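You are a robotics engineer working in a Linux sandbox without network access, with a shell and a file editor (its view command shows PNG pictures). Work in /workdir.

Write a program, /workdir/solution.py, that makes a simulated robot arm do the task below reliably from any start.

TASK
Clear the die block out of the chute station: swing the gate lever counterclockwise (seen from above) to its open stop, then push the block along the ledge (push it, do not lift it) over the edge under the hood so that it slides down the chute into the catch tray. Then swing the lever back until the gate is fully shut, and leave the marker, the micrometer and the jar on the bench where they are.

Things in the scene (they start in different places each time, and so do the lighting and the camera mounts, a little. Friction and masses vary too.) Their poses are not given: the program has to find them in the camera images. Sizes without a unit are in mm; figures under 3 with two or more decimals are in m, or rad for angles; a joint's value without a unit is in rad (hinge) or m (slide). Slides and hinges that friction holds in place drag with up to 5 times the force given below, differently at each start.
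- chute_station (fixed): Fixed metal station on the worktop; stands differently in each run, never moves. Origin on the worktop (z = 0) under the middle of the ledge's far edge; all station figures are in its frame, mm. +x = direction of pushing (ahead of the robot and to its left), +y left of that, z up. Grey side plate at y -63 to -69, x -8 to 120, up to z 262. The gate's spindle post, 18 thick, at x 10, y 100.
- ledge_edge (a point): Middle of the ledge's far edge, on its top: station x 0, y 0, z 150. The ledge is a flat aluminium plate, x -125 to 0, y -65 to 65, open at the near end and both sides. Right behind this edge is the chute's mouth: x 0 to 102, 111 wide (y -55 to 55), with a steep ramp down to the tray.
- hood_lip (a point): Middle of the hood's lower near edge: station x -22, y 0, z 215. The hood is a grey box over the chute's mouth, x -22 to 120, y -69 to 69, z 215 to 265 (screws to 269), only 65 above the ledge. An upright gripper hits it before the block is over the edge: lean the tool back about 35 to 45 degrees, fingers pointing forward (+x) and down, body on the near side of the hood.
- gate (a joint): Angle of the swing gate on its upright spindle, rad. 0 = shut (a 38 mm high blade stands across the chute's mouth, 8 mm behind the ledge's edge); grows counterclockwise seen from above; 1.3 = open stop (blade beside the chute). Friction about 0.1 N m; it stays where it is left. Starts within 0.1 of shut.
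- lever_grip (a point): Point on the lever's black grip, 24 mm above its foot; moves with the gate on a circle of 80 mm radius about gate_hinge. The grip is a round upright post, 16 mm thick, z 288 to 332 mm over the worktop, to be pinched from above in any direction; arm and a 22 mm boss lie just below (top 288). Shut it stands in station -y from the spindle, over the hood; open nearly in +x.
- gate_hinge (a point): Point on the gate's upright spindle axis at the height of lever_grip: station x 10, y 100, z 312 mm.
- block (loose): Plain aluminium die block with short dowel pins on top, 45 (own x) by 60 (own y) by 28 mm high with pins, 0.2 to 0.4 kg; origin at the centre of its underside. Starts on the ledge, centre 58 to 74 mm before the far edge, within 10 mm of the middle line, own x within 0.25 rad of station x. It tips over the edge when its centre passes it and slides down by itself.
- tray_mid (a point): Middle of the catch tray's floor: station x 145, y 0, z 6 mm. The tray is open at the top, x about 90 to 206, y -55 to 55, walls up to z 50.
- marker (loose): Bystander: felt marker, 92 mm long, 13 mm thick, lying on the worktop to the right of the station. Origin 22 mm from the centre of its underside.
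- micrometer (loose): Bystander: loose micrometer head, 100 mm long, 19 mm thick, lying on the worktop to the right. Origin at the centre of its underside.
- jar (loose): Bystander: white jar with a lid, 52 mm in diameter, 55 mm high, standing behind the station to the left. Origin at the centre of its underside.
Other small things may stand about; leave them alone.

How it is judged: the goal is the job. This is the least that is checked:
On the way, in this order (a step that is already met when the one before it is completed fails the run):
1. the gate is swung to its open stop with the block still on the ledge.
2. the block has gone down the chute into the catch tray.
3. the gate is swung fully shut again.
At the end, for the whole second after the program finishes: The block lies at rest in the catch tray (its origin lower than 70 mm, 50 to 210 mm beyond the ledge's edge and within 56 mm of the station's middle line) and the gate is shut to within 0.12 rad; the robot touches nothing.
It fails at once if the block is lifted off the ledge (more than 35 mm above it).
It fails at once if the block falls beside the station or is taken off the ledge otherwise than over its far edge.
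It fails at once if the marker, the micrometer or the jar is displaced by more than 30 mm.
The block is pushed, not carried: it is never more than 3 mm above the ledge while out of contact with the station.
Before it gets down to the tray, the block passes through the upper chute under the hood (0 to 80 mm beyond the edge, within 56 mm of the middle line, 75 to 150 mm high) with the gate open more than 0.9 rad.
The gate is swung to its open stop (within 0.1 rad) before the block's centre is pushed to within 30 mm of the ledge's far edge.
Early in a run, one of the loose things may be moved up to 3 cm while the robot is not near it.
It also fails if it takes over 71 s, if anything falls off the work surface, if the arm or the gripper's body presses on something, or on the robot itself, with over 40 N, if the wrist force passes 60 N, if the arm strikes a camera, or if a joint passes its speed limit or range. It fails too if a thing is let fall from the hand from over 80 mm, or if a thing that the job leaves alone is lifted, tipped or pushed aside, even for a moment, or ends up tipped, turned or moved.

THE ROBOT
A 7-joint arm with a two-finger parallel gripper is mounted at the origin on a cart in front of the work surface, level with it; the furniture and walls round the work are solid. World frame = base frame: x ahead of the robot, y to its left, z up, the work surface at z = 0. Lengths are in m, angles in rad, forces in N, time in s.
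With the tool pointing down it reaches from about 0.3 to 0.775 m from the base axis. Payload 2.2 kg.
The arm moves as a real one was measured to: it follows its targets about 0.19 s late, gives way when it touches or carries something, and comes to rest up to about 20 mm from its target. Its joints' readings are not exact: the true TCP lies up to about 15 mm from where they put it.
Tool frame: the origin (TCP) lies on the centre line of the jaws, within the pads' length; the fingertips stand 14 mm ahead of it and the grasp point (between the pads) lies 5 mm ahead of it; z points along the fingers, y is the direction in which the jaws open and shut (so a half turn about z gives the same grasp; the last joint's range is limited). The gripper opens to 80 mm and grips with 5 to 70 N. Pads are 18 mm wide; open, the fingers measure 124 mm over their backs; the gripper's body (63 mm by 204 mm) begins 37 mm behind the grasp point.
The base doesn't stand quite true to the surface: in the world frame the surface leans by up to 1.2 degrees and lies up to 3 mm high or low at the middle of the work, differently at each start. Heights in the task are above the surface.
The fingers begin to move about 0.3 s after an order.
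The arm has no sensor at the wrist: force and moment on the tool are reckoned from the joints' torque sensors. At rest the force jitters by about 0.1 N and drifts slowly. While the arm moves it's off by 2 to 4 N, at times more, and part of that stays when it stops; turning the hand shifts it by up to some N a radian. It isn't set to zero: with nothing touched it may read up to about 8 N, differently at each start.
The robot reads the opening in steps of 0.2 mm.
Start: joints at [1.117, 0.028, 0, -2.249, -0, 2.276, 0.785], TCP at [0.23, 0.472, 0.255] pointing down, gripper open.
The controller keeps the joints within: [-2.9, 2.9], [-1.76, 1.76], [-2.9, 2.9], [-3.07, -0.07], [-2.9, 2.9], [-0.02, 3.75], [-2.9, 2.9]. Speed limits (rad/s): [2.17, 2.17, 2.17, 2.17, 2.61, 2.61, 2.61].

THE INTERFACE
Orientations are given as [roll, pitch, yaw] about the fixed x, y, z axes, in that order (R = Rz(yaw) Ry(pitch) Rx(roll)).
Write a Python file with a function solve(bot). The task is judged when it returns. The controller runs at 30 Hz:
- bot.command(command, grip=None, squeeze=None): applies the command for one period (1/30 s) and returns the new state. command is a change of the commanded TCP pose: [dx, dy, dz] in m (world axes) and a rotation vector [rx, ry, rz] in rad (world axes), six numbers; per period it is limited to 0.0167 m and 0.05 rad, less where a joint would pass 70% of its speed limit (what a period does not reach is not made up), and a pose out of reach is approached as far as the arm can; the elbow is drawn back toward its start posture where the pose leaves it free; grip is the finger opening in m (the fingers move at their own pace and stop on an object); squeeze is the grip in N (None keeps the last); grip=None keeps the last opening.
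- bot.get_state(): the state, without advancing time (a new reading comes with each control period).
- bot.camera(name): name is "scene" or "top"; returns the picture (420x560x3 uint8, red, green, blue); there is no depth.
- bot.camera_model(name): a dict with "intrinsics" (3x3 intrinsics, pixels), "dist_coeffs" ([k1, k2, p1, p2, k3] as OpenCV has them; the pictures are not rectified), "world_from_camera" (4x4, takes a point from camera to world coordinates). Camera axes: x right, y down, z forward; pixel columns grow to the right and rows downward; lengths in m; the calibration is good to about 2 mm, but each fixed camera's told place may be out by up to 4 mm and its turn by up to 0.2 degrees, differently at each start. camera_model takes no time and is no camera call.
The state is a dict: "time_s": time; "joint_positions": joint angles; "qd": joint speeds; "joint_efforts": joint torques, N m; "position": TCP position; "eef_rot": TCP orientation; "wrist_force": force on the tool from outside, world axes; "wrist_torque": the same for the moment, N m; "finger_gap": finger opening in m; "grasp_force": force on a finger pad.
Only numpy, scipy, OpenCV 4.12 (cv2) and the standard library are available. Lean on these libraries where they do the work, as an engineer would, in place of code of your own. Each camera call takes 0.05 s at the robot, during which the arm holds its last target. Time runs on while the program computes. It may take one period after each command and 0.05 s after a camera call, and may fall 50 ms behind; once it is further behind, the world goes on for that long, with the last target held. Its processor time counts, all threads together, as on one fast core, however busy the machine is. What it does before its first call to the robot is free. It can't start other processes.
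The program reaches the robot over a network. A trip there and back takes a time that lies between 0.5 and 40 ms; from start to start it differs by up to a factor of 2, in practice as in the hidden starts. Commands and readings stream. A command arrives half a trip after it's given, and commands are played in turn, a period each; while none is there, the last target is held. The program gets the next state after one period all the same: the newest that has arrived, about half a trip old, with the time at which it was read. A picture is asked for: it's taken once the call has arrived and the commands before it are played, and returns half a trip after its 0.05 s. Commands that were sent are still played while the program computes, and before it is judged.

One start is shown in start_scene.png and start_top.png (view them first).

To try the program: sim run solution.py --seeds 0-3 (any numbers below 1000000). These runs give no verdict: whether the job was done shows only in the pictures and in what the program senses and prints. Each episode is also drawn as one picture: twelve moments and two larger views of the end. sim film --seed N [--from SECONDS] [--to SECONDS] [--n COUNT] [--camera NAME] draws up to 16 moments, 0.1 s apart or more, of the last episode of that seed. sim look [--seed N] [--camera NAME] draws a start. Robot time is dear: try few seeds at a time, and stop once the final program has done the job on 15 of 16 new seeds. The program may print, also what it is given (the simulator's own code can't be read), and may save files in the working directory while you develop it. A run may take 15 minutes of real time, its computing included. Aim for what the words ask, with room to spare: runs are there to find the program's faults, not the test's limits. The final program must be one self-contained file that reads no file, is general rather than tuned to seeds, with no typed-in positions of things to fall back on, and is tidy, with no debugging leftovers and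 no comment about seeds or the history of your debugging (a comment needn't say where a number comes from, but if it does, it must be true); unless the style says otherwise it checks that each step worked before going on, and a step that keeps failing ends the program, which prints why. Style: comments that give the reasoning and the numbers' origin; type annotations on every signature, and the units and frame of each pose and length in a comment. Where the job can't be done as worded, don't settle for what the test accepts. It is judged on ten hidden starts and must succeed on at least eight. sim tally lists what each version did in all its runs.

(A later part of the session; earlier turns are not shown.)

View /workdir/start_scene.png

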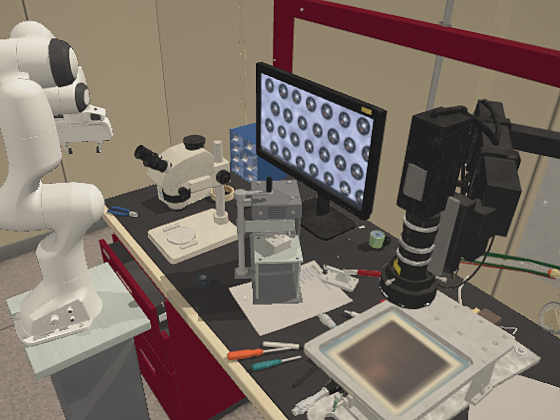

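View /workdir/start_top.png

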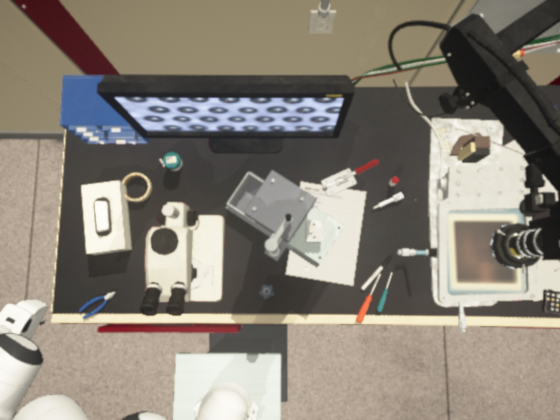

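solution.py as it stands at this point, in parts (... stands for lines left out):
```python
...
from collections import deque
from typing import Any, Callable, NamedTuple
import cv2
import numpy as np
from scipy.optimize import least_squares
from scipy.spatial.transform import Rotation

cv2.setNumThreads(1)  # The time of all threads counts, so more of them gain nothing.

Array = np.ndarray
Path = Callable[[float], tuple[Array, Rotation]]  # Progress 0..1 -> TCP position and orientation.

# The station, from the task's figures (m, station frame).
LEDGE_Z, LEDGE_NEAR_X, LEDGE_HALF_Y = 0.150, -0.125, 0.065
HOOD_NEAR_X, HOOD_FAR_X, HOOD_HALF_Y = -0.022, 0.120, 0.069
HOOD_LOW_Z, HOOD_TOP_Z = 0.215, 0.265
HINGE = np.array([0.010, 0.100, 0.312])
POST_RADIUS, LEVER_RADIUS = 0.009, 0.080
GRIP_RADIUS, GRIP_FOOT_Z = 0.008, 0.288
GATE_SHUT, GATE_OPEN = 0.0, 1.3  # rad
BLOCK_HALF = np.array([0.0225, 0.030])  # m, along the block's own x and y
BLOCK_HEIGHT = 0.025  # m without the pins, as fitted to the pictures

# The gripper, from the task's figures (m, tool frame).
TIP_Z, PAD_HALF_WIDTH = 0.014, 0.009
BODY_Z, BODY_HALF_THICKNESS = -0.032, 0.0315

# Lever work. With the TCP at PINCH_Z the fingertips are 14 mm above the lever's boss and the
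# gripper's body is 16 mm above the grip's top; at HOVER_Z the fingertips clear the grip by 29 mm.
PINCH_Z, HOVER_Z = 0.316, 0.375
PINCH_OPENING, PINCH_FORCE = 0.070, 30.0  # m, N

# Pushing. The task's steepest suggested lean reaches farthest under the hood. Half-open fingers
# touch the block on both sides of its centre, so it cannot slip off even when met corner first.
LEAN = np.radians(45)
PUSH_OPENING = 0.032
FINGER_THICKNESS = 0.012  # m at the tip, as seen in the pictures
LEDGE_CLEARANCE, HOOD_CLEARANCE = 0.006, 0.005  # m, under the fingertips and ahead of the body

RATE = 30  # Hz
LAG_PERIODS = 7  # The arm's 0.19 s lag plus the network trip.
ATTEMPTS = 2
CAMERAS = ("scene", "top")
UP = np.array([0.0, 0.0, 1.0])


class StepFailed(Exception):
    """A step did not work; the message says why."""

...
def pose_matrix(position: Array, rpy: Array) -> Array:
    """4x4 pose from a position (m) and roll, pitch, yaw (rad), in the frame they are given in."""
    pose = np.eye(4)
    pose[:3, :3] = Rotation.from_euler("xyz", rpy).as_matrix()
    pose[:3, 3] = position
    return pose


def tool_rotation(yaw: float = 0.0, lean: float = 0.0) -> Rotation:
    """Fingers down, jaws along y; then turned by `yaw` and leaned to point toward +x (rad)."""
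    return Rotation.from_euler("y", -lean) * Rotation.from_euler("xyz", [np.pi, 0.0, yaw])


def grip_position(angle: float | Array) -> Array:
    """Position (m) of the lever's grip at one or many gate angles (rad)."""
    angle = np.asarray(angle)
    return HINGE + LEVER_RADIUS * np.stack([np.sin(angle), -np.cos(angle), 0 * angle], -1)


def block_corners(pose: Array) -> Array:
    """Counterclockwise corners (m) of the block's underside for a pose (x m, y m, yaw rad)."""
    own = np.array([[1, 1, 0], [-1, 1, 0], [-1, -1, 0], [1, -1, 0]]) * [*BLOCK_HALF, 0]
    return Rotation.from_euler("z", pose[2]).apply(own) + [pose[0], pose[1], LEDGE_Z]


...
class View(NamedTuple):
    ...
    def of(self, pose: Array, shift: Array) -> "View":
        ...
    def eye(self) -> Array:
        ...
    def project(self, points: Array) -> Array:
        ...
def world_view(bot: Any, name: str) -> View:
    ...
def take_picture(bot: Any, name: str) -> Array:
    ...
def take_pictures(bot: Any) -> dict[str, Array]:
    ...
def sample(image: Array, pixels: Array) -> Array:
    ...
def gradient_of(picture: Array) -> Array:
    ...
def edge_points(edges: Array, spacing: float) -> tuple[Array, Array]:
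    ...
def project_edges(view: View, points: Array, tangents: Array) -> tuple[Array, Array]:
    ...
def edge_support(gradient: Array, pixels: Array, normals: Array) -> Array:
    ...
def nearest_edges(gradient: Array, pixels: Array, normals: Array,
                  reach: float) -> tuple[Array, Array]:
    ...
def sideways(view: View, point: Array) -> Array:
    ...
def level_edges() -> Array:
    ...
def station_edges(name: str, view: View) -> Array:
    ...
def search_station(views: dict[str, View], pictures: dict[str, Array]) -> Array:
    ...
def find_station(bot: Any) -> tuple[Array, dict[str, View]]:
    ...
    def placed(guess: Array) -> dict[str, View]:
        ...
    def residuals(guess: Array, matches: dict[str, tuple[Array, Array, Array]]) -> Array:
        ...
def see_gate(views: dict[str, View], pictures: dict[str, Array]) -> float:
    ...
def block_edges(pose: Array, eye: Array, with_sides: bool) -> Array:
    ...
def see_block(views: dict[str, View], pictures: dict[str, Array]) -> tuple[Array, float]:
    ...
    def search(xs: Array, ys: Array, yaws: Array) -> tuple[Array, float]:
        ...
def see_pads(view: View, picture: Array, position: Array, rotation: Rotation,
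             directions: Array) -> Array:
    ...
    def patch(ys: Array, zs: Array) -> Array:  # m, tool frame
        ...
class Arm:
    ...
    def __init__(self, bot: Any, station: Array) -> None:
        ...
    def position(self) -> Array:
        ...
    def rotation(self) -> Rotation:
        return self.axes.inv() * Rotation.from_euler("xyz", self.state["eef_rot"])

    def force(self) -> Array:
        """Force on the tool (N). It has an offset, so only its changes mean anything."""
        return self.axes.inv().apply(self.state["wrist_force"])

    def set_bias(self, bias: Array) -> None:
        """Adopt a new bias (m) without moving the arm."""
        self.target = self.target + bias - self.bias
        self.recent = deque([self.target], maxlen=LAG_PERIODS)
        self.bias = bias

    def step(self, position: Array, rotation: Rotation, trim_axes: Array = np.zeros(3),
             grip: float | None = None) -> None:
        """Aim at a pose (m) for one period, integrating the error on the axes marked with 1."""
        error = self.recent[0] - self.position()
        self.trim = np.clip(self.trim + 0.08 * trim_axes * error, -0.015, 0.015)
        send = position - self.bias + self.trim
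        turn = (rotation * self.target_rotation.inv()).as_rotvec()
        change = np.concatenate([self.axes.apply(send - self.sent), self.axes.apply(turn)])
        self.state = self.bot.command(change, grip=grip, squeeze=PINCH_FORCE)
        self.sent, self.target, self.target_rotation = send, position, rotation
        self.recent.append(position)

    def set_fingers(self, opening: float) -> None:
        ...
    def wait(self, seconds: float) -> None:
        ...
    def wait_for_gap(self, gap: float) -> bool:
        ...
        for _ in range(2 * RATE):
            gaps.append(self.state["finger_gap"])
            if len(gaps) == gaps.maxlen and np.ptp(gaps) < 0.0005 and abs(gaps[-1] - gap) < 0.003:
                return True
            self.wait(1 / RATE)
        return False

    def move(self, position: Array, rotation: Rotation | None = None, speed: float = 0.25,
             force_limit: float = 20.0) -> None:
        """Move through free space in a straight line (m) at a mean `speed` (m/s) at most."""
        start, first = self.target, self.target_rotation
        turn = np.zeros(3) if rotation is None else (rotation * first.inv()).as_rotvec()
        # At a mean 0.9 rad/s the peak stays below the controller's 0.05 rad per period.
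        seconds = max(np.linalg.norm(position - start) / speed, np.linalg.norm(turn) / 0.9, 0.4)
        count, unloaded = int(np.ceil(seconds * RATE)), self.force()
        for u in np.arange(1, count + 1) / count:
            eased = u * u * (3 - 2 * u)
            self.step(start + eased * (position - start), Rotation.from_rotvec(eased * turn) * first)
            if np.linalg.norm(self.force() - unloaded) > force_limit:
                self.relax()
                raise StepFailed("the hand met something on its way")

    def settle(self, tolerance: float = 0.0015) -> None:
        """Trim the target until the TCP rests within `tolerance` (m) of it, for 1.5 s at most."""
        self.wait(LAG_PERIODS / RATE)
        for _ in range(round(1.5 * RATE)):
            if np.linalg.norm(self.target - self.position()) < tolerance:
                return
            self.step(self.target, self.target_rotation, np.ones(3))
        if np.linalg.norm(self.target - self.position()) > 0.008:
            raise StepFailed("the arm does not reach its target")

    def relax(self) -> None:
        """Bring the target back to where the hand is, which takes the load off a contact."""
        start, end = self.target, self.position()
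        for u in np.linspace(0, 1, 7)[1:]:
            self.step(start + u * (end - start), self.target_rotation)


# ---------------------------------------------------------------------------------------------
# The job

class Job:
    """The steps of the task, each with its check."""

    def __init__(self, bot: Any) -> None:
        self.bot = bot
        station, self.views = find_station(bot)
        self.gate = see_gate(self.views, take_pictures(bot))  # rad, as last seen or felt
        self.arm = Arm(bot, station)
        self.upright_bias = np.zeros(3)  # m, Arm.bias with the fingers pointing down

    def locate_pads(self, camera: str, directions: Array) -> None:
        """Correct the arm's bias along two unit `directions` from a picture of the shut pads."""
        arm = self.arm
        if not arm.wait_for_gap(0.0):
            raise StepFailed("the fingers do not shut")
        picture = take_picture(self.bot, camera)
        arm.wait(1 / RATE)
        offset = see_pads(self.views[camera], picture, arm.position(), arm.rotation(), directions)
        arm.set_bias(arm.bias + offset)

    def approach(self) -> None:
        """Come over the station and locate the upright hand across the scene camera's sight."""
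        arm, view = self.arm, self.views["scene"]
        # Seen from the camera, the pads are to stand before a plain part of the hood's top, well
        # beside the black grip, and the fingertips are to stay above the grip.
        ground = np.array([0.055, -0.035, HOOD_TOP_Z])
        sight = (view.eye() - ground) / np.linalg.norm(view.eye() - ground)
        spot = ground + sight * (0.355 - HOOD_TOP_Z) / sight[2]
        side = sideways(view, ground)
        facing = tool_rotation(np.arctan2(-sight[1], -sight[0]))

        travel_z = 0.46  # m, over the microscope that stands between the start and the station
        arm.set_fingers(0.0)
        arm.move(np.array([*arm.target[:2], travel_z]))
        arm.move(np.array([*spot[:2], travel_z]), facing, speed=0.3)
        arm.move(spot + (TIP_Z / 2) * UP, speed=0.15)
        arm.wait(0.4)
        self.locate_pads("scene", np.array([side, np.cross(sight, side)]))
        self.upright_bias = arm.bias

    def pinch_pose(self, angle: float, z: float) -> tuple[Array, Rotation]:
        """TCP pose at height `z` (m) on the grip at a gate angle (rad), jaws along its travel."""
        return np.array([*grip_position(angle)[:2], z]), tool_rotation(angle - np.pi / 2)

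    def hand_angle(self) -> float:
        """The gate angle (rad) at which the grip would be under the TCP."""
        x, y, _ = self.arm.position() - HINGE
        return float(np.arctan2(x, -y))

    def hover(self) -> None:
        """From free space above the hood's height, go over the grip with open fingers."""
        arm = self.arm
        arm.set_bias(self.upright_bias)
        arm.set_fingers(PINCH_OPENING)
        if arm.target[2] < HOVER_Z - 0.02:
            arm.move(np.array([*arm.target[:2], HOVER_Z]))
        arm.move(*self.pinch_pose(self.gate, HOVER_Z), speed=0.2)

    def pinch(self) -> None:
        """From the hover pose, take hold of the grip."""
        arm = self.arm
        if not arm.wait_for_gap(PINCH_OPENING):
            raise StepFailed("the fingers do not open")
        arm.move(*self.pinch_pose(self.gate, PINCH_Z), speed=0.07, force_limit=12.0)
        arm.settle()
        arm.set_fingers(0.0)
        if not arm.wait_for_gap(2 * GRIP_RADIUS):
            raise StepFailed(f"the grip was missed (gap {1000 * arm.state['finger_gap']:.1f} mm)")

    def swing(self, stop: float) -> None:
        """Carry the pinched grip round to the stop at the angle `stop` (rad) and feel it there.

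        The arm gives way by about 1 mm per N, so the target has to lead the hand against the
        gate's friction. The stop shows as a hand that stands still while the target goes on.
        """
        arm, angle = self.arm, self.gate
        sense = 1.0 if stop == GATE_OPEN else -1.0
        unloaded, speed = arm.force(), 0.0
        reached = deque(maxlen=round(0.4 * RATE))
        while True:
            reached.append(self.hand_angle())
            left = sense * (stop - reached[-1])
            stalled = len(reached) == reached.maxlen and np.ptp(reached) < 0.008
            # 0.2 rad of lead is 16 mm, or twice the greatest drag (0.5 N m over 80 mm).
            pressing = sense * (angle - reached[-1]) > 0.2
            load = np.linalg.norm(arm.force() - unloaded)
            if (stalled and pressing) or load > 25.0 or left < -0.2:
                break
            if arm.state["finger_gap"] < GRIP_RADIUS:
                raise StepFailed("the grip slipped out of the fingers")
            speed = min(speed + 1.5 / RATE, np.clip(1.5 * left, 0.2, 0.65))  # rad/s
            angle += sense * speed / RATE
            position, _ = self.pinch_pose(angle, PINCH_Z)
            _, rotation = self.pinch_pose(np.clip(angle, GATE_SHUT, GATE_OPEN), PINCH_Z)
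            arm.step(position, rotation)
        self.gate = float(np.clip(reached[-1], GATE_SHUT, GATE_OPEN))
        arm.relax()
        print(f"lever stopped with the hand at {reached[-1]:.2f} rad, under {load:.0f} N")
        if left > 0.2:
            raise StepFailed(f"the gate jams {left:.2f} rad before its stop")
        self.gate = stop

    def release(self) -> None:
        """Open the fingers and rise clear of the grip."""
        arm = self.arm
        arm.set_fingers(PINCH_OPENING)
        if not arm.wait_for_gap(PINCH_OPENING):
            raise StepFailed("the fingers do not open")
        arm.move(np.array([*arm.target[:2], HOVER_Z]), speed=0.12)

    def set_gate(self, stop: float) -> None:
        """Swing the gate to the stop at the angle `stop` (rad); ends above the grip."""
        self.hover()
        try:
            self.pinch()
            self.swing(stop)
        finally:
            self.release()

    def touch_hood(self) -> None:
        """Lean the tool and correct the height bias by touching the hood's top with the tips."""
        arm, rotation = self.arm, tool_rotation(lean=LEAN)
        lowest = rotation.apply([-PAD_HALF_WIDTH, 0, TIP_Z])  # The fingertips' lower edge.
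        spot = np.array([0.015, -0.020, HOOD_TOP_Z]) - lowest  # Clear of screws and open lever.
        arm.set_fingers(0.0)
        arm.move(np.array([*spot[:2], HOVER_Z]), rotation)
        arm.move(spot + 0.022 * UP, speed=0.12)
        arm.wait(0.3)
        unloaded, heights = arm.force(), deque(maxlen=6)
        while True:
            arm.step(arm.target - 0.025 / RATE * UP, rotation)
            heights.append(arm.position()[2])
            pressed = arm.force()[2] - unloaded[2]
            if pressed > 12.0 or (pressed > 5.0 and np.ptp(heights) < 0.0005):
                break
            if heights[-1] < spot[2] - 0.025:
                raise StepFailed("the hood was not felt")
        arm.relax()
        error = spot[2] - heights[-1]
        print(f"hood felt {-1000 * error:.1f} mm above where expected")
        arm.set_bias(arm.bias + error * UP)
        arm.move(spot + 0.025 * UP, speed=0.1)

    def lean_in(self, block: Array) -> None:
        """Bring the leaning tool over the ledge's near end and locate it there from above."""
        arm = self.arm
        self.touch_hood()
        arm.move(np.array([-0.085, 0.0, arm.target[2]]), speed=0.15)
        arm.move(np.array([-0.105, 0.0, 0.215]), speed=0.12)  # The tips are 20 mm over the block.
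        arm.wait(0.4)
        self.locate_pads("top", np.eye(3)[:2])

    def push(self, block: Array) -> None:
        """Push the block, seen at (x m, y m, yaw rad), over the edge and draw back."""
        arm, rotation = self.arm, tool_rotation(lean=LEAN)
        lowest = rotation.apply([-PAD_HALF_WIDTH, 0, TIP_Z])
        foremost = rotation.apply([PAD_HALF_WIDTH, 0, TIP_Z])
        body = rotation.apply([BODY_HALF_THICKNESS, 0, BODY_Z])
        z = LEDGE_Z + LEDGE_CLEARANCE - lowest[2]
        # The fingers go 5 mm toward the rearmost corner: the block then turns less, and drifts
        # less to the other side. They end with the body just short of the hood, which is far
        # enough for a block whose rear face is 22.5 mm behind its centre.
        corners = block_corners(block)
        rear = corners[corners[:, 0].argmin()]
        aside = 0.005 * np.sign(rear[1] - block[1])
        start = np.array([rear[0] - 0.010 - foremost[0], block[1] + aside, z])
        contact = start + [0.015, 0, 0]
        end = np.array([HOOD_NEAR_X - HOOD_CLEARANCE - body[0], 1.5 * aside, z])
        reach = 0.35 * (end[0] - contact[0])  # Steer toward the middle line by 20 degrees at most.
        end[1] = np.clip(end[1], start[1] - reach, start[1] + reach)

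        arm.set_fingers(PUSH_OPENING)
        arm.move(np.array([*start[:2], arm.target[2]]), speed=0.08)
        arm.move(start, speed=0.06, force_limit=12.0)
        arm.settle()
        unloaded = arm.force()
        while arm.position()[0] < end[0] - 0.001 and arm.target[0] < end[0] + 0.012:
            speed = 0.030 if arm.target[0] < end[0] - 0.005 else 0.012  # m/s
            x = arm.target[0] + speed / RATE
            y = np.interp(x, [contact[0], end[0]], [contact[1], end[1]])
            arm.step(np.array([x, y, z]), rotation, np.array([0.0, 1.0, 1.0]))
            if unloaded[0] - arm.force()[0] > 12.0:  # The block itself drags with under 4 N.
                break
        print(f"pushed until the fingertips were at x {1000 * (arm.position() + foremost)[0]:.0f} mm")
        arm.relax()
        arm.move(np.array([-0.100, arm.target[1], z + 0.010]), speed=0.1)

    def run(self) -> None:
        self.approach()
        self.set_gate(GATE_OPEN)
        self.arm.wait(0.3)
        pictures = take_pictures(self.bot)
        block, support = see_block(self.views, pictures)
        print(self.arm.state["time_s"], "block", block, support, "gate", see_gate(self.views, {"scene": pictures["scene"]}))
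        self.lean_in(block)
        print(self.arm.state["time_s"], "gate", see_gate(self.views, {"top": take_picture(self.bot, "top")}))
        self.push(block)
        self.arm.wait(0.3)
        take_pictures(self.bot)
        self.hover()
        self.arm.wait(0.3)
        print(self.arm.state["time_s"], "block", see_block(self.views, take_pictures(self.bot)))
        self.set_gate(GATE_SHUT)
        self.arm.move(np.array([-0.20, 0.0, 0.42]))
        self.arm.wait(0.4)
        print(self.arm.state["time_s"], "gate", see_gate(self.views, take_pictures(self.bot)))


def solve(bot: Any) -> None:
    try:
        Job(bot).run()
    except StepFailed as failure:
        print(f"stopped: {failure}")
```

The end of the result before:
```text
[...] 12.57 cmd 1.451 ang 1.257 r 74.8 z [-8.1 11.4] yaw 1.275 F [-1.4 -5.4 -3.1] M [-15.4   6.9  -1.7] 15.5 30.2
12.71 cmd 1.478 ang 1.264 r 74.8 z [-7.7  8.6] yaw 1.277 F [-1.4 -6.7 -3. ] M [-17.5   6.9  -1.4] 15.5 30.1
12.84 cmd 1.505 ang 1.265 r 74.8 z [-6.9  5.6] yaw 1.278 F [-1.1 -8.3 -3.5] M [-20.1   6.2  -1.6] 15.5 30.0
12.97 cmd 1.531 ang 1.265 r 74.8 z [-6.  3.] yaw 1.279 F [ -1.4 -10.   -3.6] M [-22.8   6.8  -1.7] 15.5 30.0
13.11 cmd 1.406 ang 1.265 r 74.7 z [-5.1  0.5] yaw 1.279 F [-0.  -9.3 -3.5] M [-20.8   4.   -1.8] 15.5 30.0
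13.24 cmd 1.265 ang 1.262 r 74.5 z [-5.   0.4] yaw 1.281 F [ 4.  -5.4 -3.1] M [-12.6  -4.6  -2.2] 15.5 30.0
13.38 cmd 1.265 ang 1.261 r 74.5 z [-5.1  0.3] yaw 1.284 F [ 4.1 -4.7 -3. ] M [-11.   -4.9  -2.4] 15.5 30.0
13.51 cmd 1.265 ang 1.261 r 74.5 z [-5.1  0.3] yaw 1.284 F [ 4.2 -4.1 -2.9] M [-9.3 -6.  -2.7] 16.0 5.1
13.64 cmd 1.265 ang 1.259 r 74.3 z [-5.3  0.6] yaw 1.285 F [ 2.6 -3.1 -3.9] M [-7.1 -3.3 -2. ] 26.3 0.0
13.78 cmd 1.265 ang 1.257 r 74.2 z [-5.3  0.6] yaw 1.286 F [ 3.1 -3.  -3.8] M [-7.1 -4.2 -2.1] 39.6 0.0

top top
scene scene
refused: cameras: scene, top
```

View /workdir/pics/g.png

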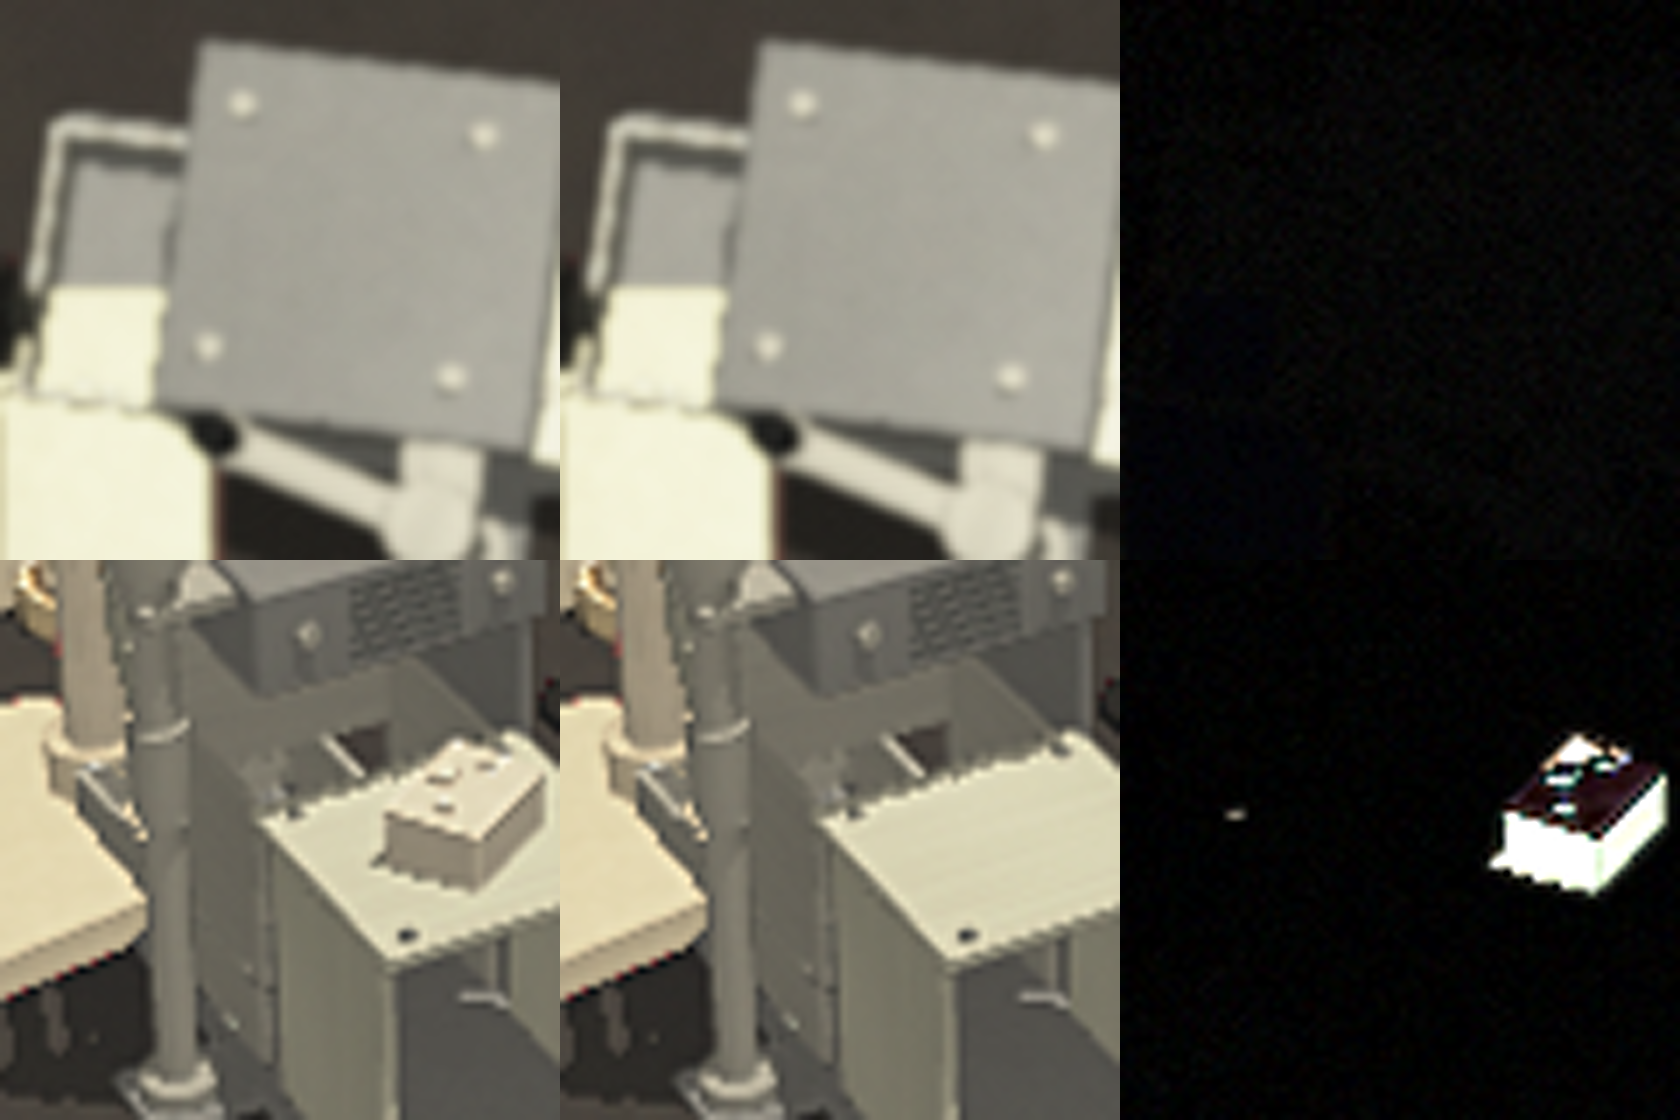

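```bash
cd /workdir; python3 - <<'E'
s=open('solution.py').read()
def rep(a,b):
    global s
    assert s.count(a)==1,a
    s=s.replace(a,b)
rep('Path = Callable[[float], tuple[Array, Rotation]]  # Progress 0..1 -> TCP position and orientation.\n','')
rep('FINGER_THICKNESS = 0.012  # m at the tip, as seen in the pictures\n','')
rep('0.070, 30.0  # m, N','0.070, 20.0  # m, N')
rep('0.006, 0.005  # m, under','0.007, 0.005  # m, under')
rep('''RATE = 30  # Hz
''','''# Over the microscope that stands left of the station, the arm is out of both cameras' way.
TRAVEL_Z = 0.46
LOOKOUT = np.array([0.22, 0.26, TRAVEL_Z])

RATE = 30  # Hz
''')
rep('0.08 * trim_axes','0.1 * trim_axes')
rep('''    def set_bias(self, bias: Array) -> None:
        """Adopt a new bias (m) without moving the arm."""
        self.target = self.target + bias - self.bias
        self.recent = deque([self.target], maxlen=LAG_PERIODS)
''','''    def set_bias(self, bias: Array) -> None:
        """Adopt a new bias (m) without moving the arm."""
        self.target = self.target + bias - self.bias
        self.recent = deque([self.target], maxlen=LAG_PERIODS)
''')
a=s.index('    def move(self'); b=s.index('    def settle')
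s=s[:a]+'''    def glide(self, position: Array, rotation: Rotation, seconds: float,
              force_limit: float = np.inf) -> None:
        """Ease the target along a straight line to a pose (m); a force change (N) ends it."""
        start, first, unloaded = self.target, self.target_rotation, self.force()
        turn = (rotation * first.inv()).as_rotvec()
        for u in np.linspace(0, 1, int(np.ceil(seconds * RATE)) + 1)[1:]:
            eased = u * u * (3 - 2 * u)
            self.step(start + eased * (position - start), Rotation.from_rotvec(eased * turn) * first)
            if np.linalg.norm(self.force() - unloaded) > force_limit:
                self.relax()
                raise StepFailed("the hand met something on its way")

    def move(self, position: Array, rotation: Rotation | None = None, speed: float = 0.25,
             force_limit: float = 20.0) -> None:
        """Move through free space to a pose (m) at a mean `speed` (m/s) at most."""
        rotation = self.target_rotation if rotation is None else rotation
        distance = np.linalg.norm(position - self.target)
        angle = (rotation * self.target_rotation.inv()).magnitude()
        # At a mean 0.9 rad/s the peak stays below the controller's 0.05 rad per period.
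        self.glide(position, rotation, max(distance / speed, angle / 0.9, 0.4), force_limit)

    def rise(self, z: float, speed: float = 0.25) -> None:
        """Go straight up to the height `z` (m) unless already there."""
        if self.target[2] < z - 0.005:
            self.move(np.array([*self.target[:2], z]), speed=speed)

'''+s[b:]
a=s.index('        start, end = self.target, self.position()'); b=s.index('# ----',a)
s=s[:a]+'''        self.glide(self.position(), self.rotation(), 0.3)


'''+s[b:]
a=s.index('class Job:')
s=s[:a]+'''class Job:
    """The steps of the task, each with its check."""

    def __init__(self, bot: Any) -> None:
        self.bot = bot
        station, self.views = find_station(bot)
        self.arm = Arm(bot, station)
        self.upright_bias = np.zeros(3)  # m, Arm.bias with the fingers pointing down
        self.pictures = take_pictures(bot)  # The latest with the arm out of the way.
        self.gate = see_gate(self.views, self.pictures)  # rad, as last seen

    def look(self) -> None:
        """Take the arm out of the way, then take new pictures and read the gate's angle."""
        self.arm.rise(HOVER_Z)
        self.arm.move(LOOKOUT, tool_rotation(), speed=0.3)
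        self.arm.wait(0.2)
        self.pictures = take_pictures(self.bot)
        self.gate = see_gate(self.views, self.pictures)

    def locate_pads(self, camera: str, directions: Array) -> None:
        """Correct the arm's bias along two unit `directions` from a picture of the shut pads."""
        arm = self.arm
        arm.wait(0.4)
        if not arm.wait_for_gap(0.0):
            raise StepFailed("the fingers do not shut")
        picture = take_picture(self.bot, camera)
        arm.wait(1 / RATE)
        offset = see_pads(self.views[camera], picture, arm.position(), arm.rotation(), directions)
        arm.set_bias(arm.bias + offset)

    def locate_upright_hand(self) -> None:
        """Come over the station and locate the upright hand across the scene camera's sight.

        The error along the line of sight stays unknown. It lies roughly along the shut lever's
        travel, where the open jaws have 27 mm to spare on either side.
        """
        arm, view = self.arm, self.views["scene"]
        # Seen from the camera, the pads are to stand before a plain part of the hood's top, well
        # beside the black grip.
        ground = np.array([0.055, -0.035, HOOD_TOP_Z])
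        sight = (view.eye() - ground) / np.linalg.norm(view.eye() - ground)
        pads = ground + sight * (0.355 - HOOD_TOP_Z) / sight[2]
        side = sideways(view, ground)
        facing = tool_rotation(np.arctan2(-sight[1], -sight[0]))

        arm.set_fingers(0.0)
        arm.rise(TRAVEL_Z)
        arm.move(np.array([*pads[:2], TRAVEL_Z]), facing, speed=0.3)
        arm.move(pads + TIP_Z / 2 * UP, speed=0.15)
        self.locate_pads("scene", np.array([side, np.cross(sight, side)]))
        self.upright_bias = arm.bias

    def pinch(self) -> None:
        """From free space above the station, take hold of the lever's grip."""
        arm = self.arm
        arm.set_bias(self.upright_bias)
        arm.set_fingers(PINCH_OPENING)
        arm.move(*pinch_pose(self.gate, HOVER_Z))
        if not arm.wait_for_gap(PINCH_OPENING):
            raise StepFailed("the fingers do not open")
        arm.move(*pinch_pose(self.gate, PINCH_Z), speed=0.07, force_limit=12.0)
        arm.settle()
        arm.set_fingers(0.0)
        if not arm.wait_for_gap(2 * GRIP_RADIUS):
            raise StepFailed(f"the grip was missed (gap {1000 * arm.state['finger_gap']:.1f} mm)")

    def swing(self, stop: float) -> None:
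        """Carry the pinched grip round until the stop at the angle `stop` (rad) is felt.

        The arm gives way by about 1 mm per N, so the target has to lead the hand against the
        gate's friction. The stop shows as a hand that stands still while the target goes on.
        The hand turns with the lever throughout, or the pads would hold the lever back.
        """
        arm, angle = self.arm, self.gate
        sense = 1.0 if stop == GATE_OPEN else -1.0
        unloaded, speed = arm.force(), 0.0
        reached = deque(maxlen=round(0.4 * RATE))
        while True:
            spoke = (arm.position() - HINGE) * [1, 1, 0]
            reached.append(np.arctan2(spoke[0], -spoke[1]))
            left = sense * (stop - reached[-1])
            lead = sense * (angle - reached[-1])
            load = np.linalg.norm(arm.force() - unloaded)
            # 0.2 rad of lead is 16 mm, over twice what the greatest drag takes (0.5 N m, 6 N).
            stalled = len(reached) == reached.maxlen and np.ptp(reached) < 0.008 and lead > 0.2
            if stalled or lead > 0.45 or load > 25.0 or left < -0.25:
                break
            if arm.state["finger_gap"] < GRIP_RADIUS:
                raise StepFailed("the grip slipped out of the fingers")
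            # The grip holds the hand on its circle, so a reading off the circle is reading error.
            arm.set_bias(arm.bias + 0.1 * spoke * (LEVER_RADIUS / np.linalg.norm(spoke) - 1))
            speed = min(speed + 1.5 / RATE, np.clip(1.5 * left, 0.2, 0.65))  # rad/s
            angle += sense * speed / RATE
            arm.step(*pinch_pose(angle, PINCH_Z))
        arm.relax()
        self.upright_bias = arm.bias
        print(f"lever stopped with the hand at {reached[-1]:.2f} rad, under {load:.0f} N")

    def set_gate(self, stop: float) -> None:
        """Swing the gate to the stop at the angle `stop` (rad), let go and check by sight."""
        arm = self.arm
        try:
            self.pinch()
            self.swing(stop)
        finally:
            arm.set_fingers(PINCH_OPENING)
            arm.wait_for_gap(PINCH_OPENING)
            arm.rise(HOVER_Z, speed=0.12)
            self.look()
        print(f"gate seen at {self.gate:.2f} rad")
        if abs(self.gate - stop) > 0.08:  # Inside the task's 0.1 rad, outside the reading's noise.
            raise StepFailed(f"the gate is not at its stop at {stop} rad")

    def locate_leaning_hand(self) -> None:
        """Lean the tool and locate it: in height by touch, then in x and y by the top camera.

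        The touch is on the hood, where the block cannot be in the way. The picture is taken over
        the bright ledge, where the hand stays.
        """
        arm = self.arm
        spot = np.array([0.015, -0.020, HOOD_TOP_Z]) - TIP_LOWEST  # Clear of screws and lever.
        arm.set_fingers(0.0)
        arm.move(np.array([*spot[:2], HOVER_Z]), LEANING)
        arm.move(spot + 0.025 * UP, speed=0.12)
        arm.wait(0.3)
        unloaded, heights = arm.force(), deque(maxlen=6)
        while True:
            arm.step(arm.target - 0.025 / RATE * UP, LEANING)
            heights.append(arm.position()[2])
            pressed = arm.force()[2] - unloaded[2]
            # Motion alone can show 4 N, so a light touch counts only once the hand has stopped.
            if pressed > 12.0 or (pressed > 5.0 and np.ptp(heights) < 0.0005):
                break
            if arm.target[2] < spot[2] - 0.040:
                raise StepFailed("the hood was not felt")
        arm.set_bias(arm.bias + (spot[2] - heights[-1]) * UP)
        print(f"hood felt {1000 * (heights[-1] - spot[2]):.1f} mm above where expected")

        arm.glide(spot + 0.025 * UP, LEANING, 0.5)
        arm.move(np.array([-0.085, 0.0, arm.target[2]]), speed=0.15)
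        arm.move(np.array([-0.105, 0.0, 0.215]), speed=0.12)  # The tips are 20 mm over the block.
        self.locate_pads("top", np.eye(3)[:2])

    def push(self, block: Array) -> None:
        """Push the block, seen at (x m, y m, yaw rad), over the edge with the leaning tool."""
        arm = self.arm
        z = LEDGE_Z + LEDGE_CLEARANCE - TIP_LOWEST[2]
        corners = block_corners(block)
        rear = corners[corners[:, 0].argmin()]
        # Set 5 mm toward the rearmost corner, the fingers turn the block less and it drifts less.
        aside = 0.005 * np.sign(rear[1] - block[1])
        contact = np.array([rear[0] - TIP_FOREMOST[0], block[1] + aside])
        # At the end the body is just short of the hood and the fingertips are 11 mm short of the
        # edge, which takes the block's centre, 22.5 mm ahead of its rear face, well past it.
        end_x = HOOD_NEAR_X - HOOD_CLEARANCE - BODY_FOREMOST[0]
        steer = 0.35 * max(end_x - contact[0], 0.0)  # Toward the middle line by 20 degrees at most.
        end_y = np.clip(1.5 * aside, contact[1] - steer, contact[1] + steer)
        # The hand swerves by some mm as the joints' friction turns round; a run-up gets that over.
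        start = np.array([contact[0] - 0.025, contact[1], z])

        arm.set_fingers(PUSH_OPENING)
        arm.move(np.array([*start[:2], arm.target[2]]), speed=0.08)
        if not arm.wait_for_gap(PUSH_OPENING):
            raise StepFailed("the fingers do not open")
        arm.move(start, speed=0.06, force_limit=12.0)
        arm.wait(0.2)
        unloaded = arm.force()
        while arm.position()[0] < end_x - 0.001 and arm.target[0] < end_x + 0.015:
            cruising = contact[0] < arm.target[0] < end_x - 0.005
            x = arm.target[0] + (0.030 if cruising else 0.018) / RATE
            y = np.interp(x, [contact[0], end_x], [contact[1], end_y])
            arm.step(np.array([x, y, z]), LEANING, np.array([0.0, 1.0, 1.0]))
            if unloaded[0] - arm.force()[0] > 12.0:  # Three times the heaviest block's weight.
                break
        print(f"pushed until the fingertips were at x "
              f"{1000 * (arm.position() + TIP_FOREMOST)[0]:.0f} mm")
        arm.glide(np.array([-0.090, arm.target[1], z + 0.010]), LEANING, 0.8)

    def clear_block(self) -> None:
        """Push the block down the chute and check that the ledge is empty.

        The hood and the chute's walls hide the foot of the ramp from both cameras, so the block
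        itself cannot be counted on to show in the tray.
        """
        block, before = see_block(self.views, self.pictures)
        if before < 0.2:
            raise StepFailed(f"the block was not found on the ledge (edge support {before:.2f})")
        print(f"block at x {1000 * block[0]:.0f} mm, y {1000 * block[1]:.0f} mm, "
              f"yaw {block[2]:.2f} rad (edge support {before:.2f})")
        try:
            self.locate_leaning_hand()
            self.push(block)
        finally:
            self.look()
        _, after = see_block(self.views, self.pictures)
        print(f"edge support for a block on the ledge is now {after:.2f}")
        if after > 0.7 * before:
            raise StepFailed("the block is still on the ledge")


def attempt(what: str, step: Callable[[], Any]) -> Any:
    """Run a step, once more if it fails; a second failure ends the job."""
    try:
        return step()
    except StepFailed as failure:
        print(f"{what}: {failure}; trying again")
    try:
        return step()
    except StepFailed as failure:
        raise StepFailed(f"{what} failed twice: {failure}") from failure


def solve(bot: Any) -> None:
    """Do the job with the robot `bot`, or print why it had to be given up."""
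    try:
        job = attempt("finding the station", lambda: Job(bot))
        attempt("locating the hand", job.locate_upright_hand)
        attempt("opening the gate", lambda: job.set_gate(GATE_OPEN))
        attempt("clearing the block", job.clear_block)
        attempt("shutting the gate", lambda: job.set_gate(GATE_SHUT))
    except StepFailed as failure:
        print(f"stopped: {failure}")
    else:
        print("done: the block has left the ledge down the chute and the gate is shut")
'''
rep('ATTEMPTS = 2\n','')
rep('''TIP_Z, PAD_HALF_WIDTH = 0.014, 0.009
BODY_Z, BODY_HALF_THICKNESS = -0.032, 0.0315
''','''TIP_Z, PAD_HALF_WIDTH = 0.014, 0.009
BODY_Z, BODY_HALF_THICKNESS = -0.032, 0.0315
FINGERS_DOWN = Rotation.from_euler("x", np.pi)  # In the station frame; the jaws open along y.
''')
rep('''LEAN = np.radians(45)
''','''LEANING = Rotation.from_euler("y", -45, degrees=True) * FINGERS_DOWN
TIP_LOWEST = LEANING.apply([-PAD_HALF_WIDTH, 0, TIP_Z])  # These three: m from the leaning TCP.
TIP_FOREMOST = LEANING.apply([PAD_HALF_WIDTH, 0, TIP_Z])
BODY_FOREMOST = LEANING.apply([BODY_HALF_THICKNESS, 0, BODY_Z])
''')
a=s.index('def tool_rotation'); b=s.index('def grip_position')
s=s[:a]+'''def upright(yaw: float) -> Rotation:
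    """The tool's orientation with the fingers down and the jaws turned `yaw` (rad) from y."""
    return Rotation.from_euler("z", yaw) * FINGERS_DOWN


'''+s[b:]
rep('def block_corners','''def pinch_pose(angle: float, z: float) -> tuple[Array, Rotation]:
    """TCP pose at height `z` (m) on the grip at a gate angle (rad), jaws along the grip's travel."""
    return np.array([*grip_position(angle)[:2], z]), upright(angle - np.pi / 2)


def block_corners''')
s=s.replace('tool_rotation()','FINGERS_DOWN').replace('tool_rotation(','upright(')
open('solution.py','w').write(s)
E
cat solution.py tail.py > dev.py; sim run dev.py --seeds 0,2,3,11
```

```text
seed 0: ran (45.24 s, 0.74 s of it while the program computed)
  peaks (forces smoothed over 0.04 s; joint_speed as a share of its limit): {'wrist_N': 11.76, 'joint_speed': 0.59}
  printed:
    station at x 0.559 m, y -0.177 m, yaw 0.94 rad (edge support 0.58)
    pads seen [-0.2  0.5 -0.4] mm from where expected (contrast 0.53)
    lever stopped with the hand at 1.24 rad, under 6 N
    gate seen at 1.32 rad
    block at x -59 mm, y 7 mm, yaw 0.67 rad (edge support 0.46)
    hood felt 4.8 mm above where expected
    pads seen [-4.   4.5  0. ] mm from where expected (contrast 0.66)
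    pushed until the fingertips were at x -11 mm
    edge support for a block on the ledge is now 0.32
    lever stopped with the hand at -0.02 rad, under 9 N
    gate seen at -0.04 rad
    done: the block has left the ledge down the chute and the gate is shut
    /workdir/data/r1799214760294389160.pkl
seed 2: ran (50.75 s, 1.18 s of it while the program computed)
  peaks (forces smoothed over 0.04 s; joint_speed as a share of its limit): {'wrist_N': 9.05, 'joint_speed': 0.59}
  printed:
    station at x 0.537 m, y -0.172 m, yaw 0.99 rad (edge support 0.45)
    pads seen [0.5 3.5 0.4] mm from where expected (contrast 0.62)
    lever stopped with the hand at 1.25 rad, under 12 N
    gate seen at 1.29 rad
    block at x -64 mm, y 4 mm, yaw 0.45 rad (edge support 0.38)
    hood felt 5.2 mm above where expected
    pads seen [-2.5  2.5  0. ] mm from where expected (contrast 0.65)
    pushed until the fingertips were at x -11 mm
    edge support for a block on the ledge is now 0.33
    clearing the block: the block is still on the ledge; trying again
    block at x -84 mm, y 44 mm, yaw 0.03 rad (edge support 0.33)
    hood felt 0.3 mm above where expected
    pads seen [ 0.  -0.5  0. ] mm from where expected (contrast 0.68)
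    pushed until the fingertips were at x -11 mm
    edge support for a block on the ledge is now 0.33
    stopped: clearing the block failed twice: the block is still on the ledge
    /workdir/data/r1799214767570568745.pkl
seed 3: ran (44.93 s, 0.79 s of it while the program computed)
  peaks (forces smoothed over 0.04 s; joint_speed as a share of its limit): {'wrist_N': 10.98, 'joint_speed': 0.6}
  printed:
    station at x 0.524 m, y -0.181 m, yaw 1.25 rad (edge support 0.60)
    pads seen [1.8 3.1 1.3] mm from where expected (contrast 0.63)
    lever stopped with the hand at 1.29 rad, under 7 N
    gate seen at 1.32 rad
    block at x -68 mm, y -2 mm, yaw 0.41 rad (edge support 0.52)
    hood felt 2.8 mm above where expected
    pads seen [-0.5 -3.5  0. ] mm from where expected (contrast 0.68)
    pushed until the fingertips were at x -11 mm
    edge support for a block on the ledge is now 0.24
    lever stopped with the hand at -0.01 rad, under 11 N
    gate seen at -0.01 rad
    done: the block has left the ledge down the chute and the gate is shut
    /workdir/data/r1799214760156622462.pkl
seed 11: ran (49.68 s, 1.22 s of it while the program computed)
  peaks (forces smoothed over 0.04 s; joint_speed as a share of its limit): {'wrist_N': 9.64, 'joint_speed': 0.59}
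  printed:
    station at x 0.522 m, y -0.156 m, yaw 0.96 rad (edge support 0.61)
    pads seen [-0.8  6.6 -2.2] mm from where expected (contrast 0.63)
    lever stopped with the hand at 1.23 rad, under 13 N
    gate seen at 1.31 rad
    block at x -66 mm, y 9 mm, yaw 0.38 rad (edge support 0.30)
    hood felt 1.9 mm above where expected
    pads seen [-11.5   4.    0. ] mm from where expected (contrast 0.61)
    pushed until the fingertips were at x -11 mm
    edge support for a block on the ledge is now 0.25
    clearing the block: the block is still on the ledge; trying again
    block at x -67 mm, y -23 mm, yaw -0.09 rad (edge support 0.25)
    hood felt 0.3 mm above where expected
    pads seen [0.5 0.  0. ] mm from where expected (contrast 0.61)
    pushed until the fingertips were at x -11 mm
    edge support for a block on the ledge is now 0.24
    stopped: clearing the block failed twice: the block is still on the ledge
    /workdir/data/r1799214767125693457.pkl
seed 0 drawn, picture: /workdir/pics/film_20_0.png
seed 2 drawn, picture: /workdir/pics/film_20_2.png
seed 3 drawn, picture: /workdir/pics/film_20_3.png
seed 11 drawn, picture: /workdir/pics/film_20_11.png
4 run
```

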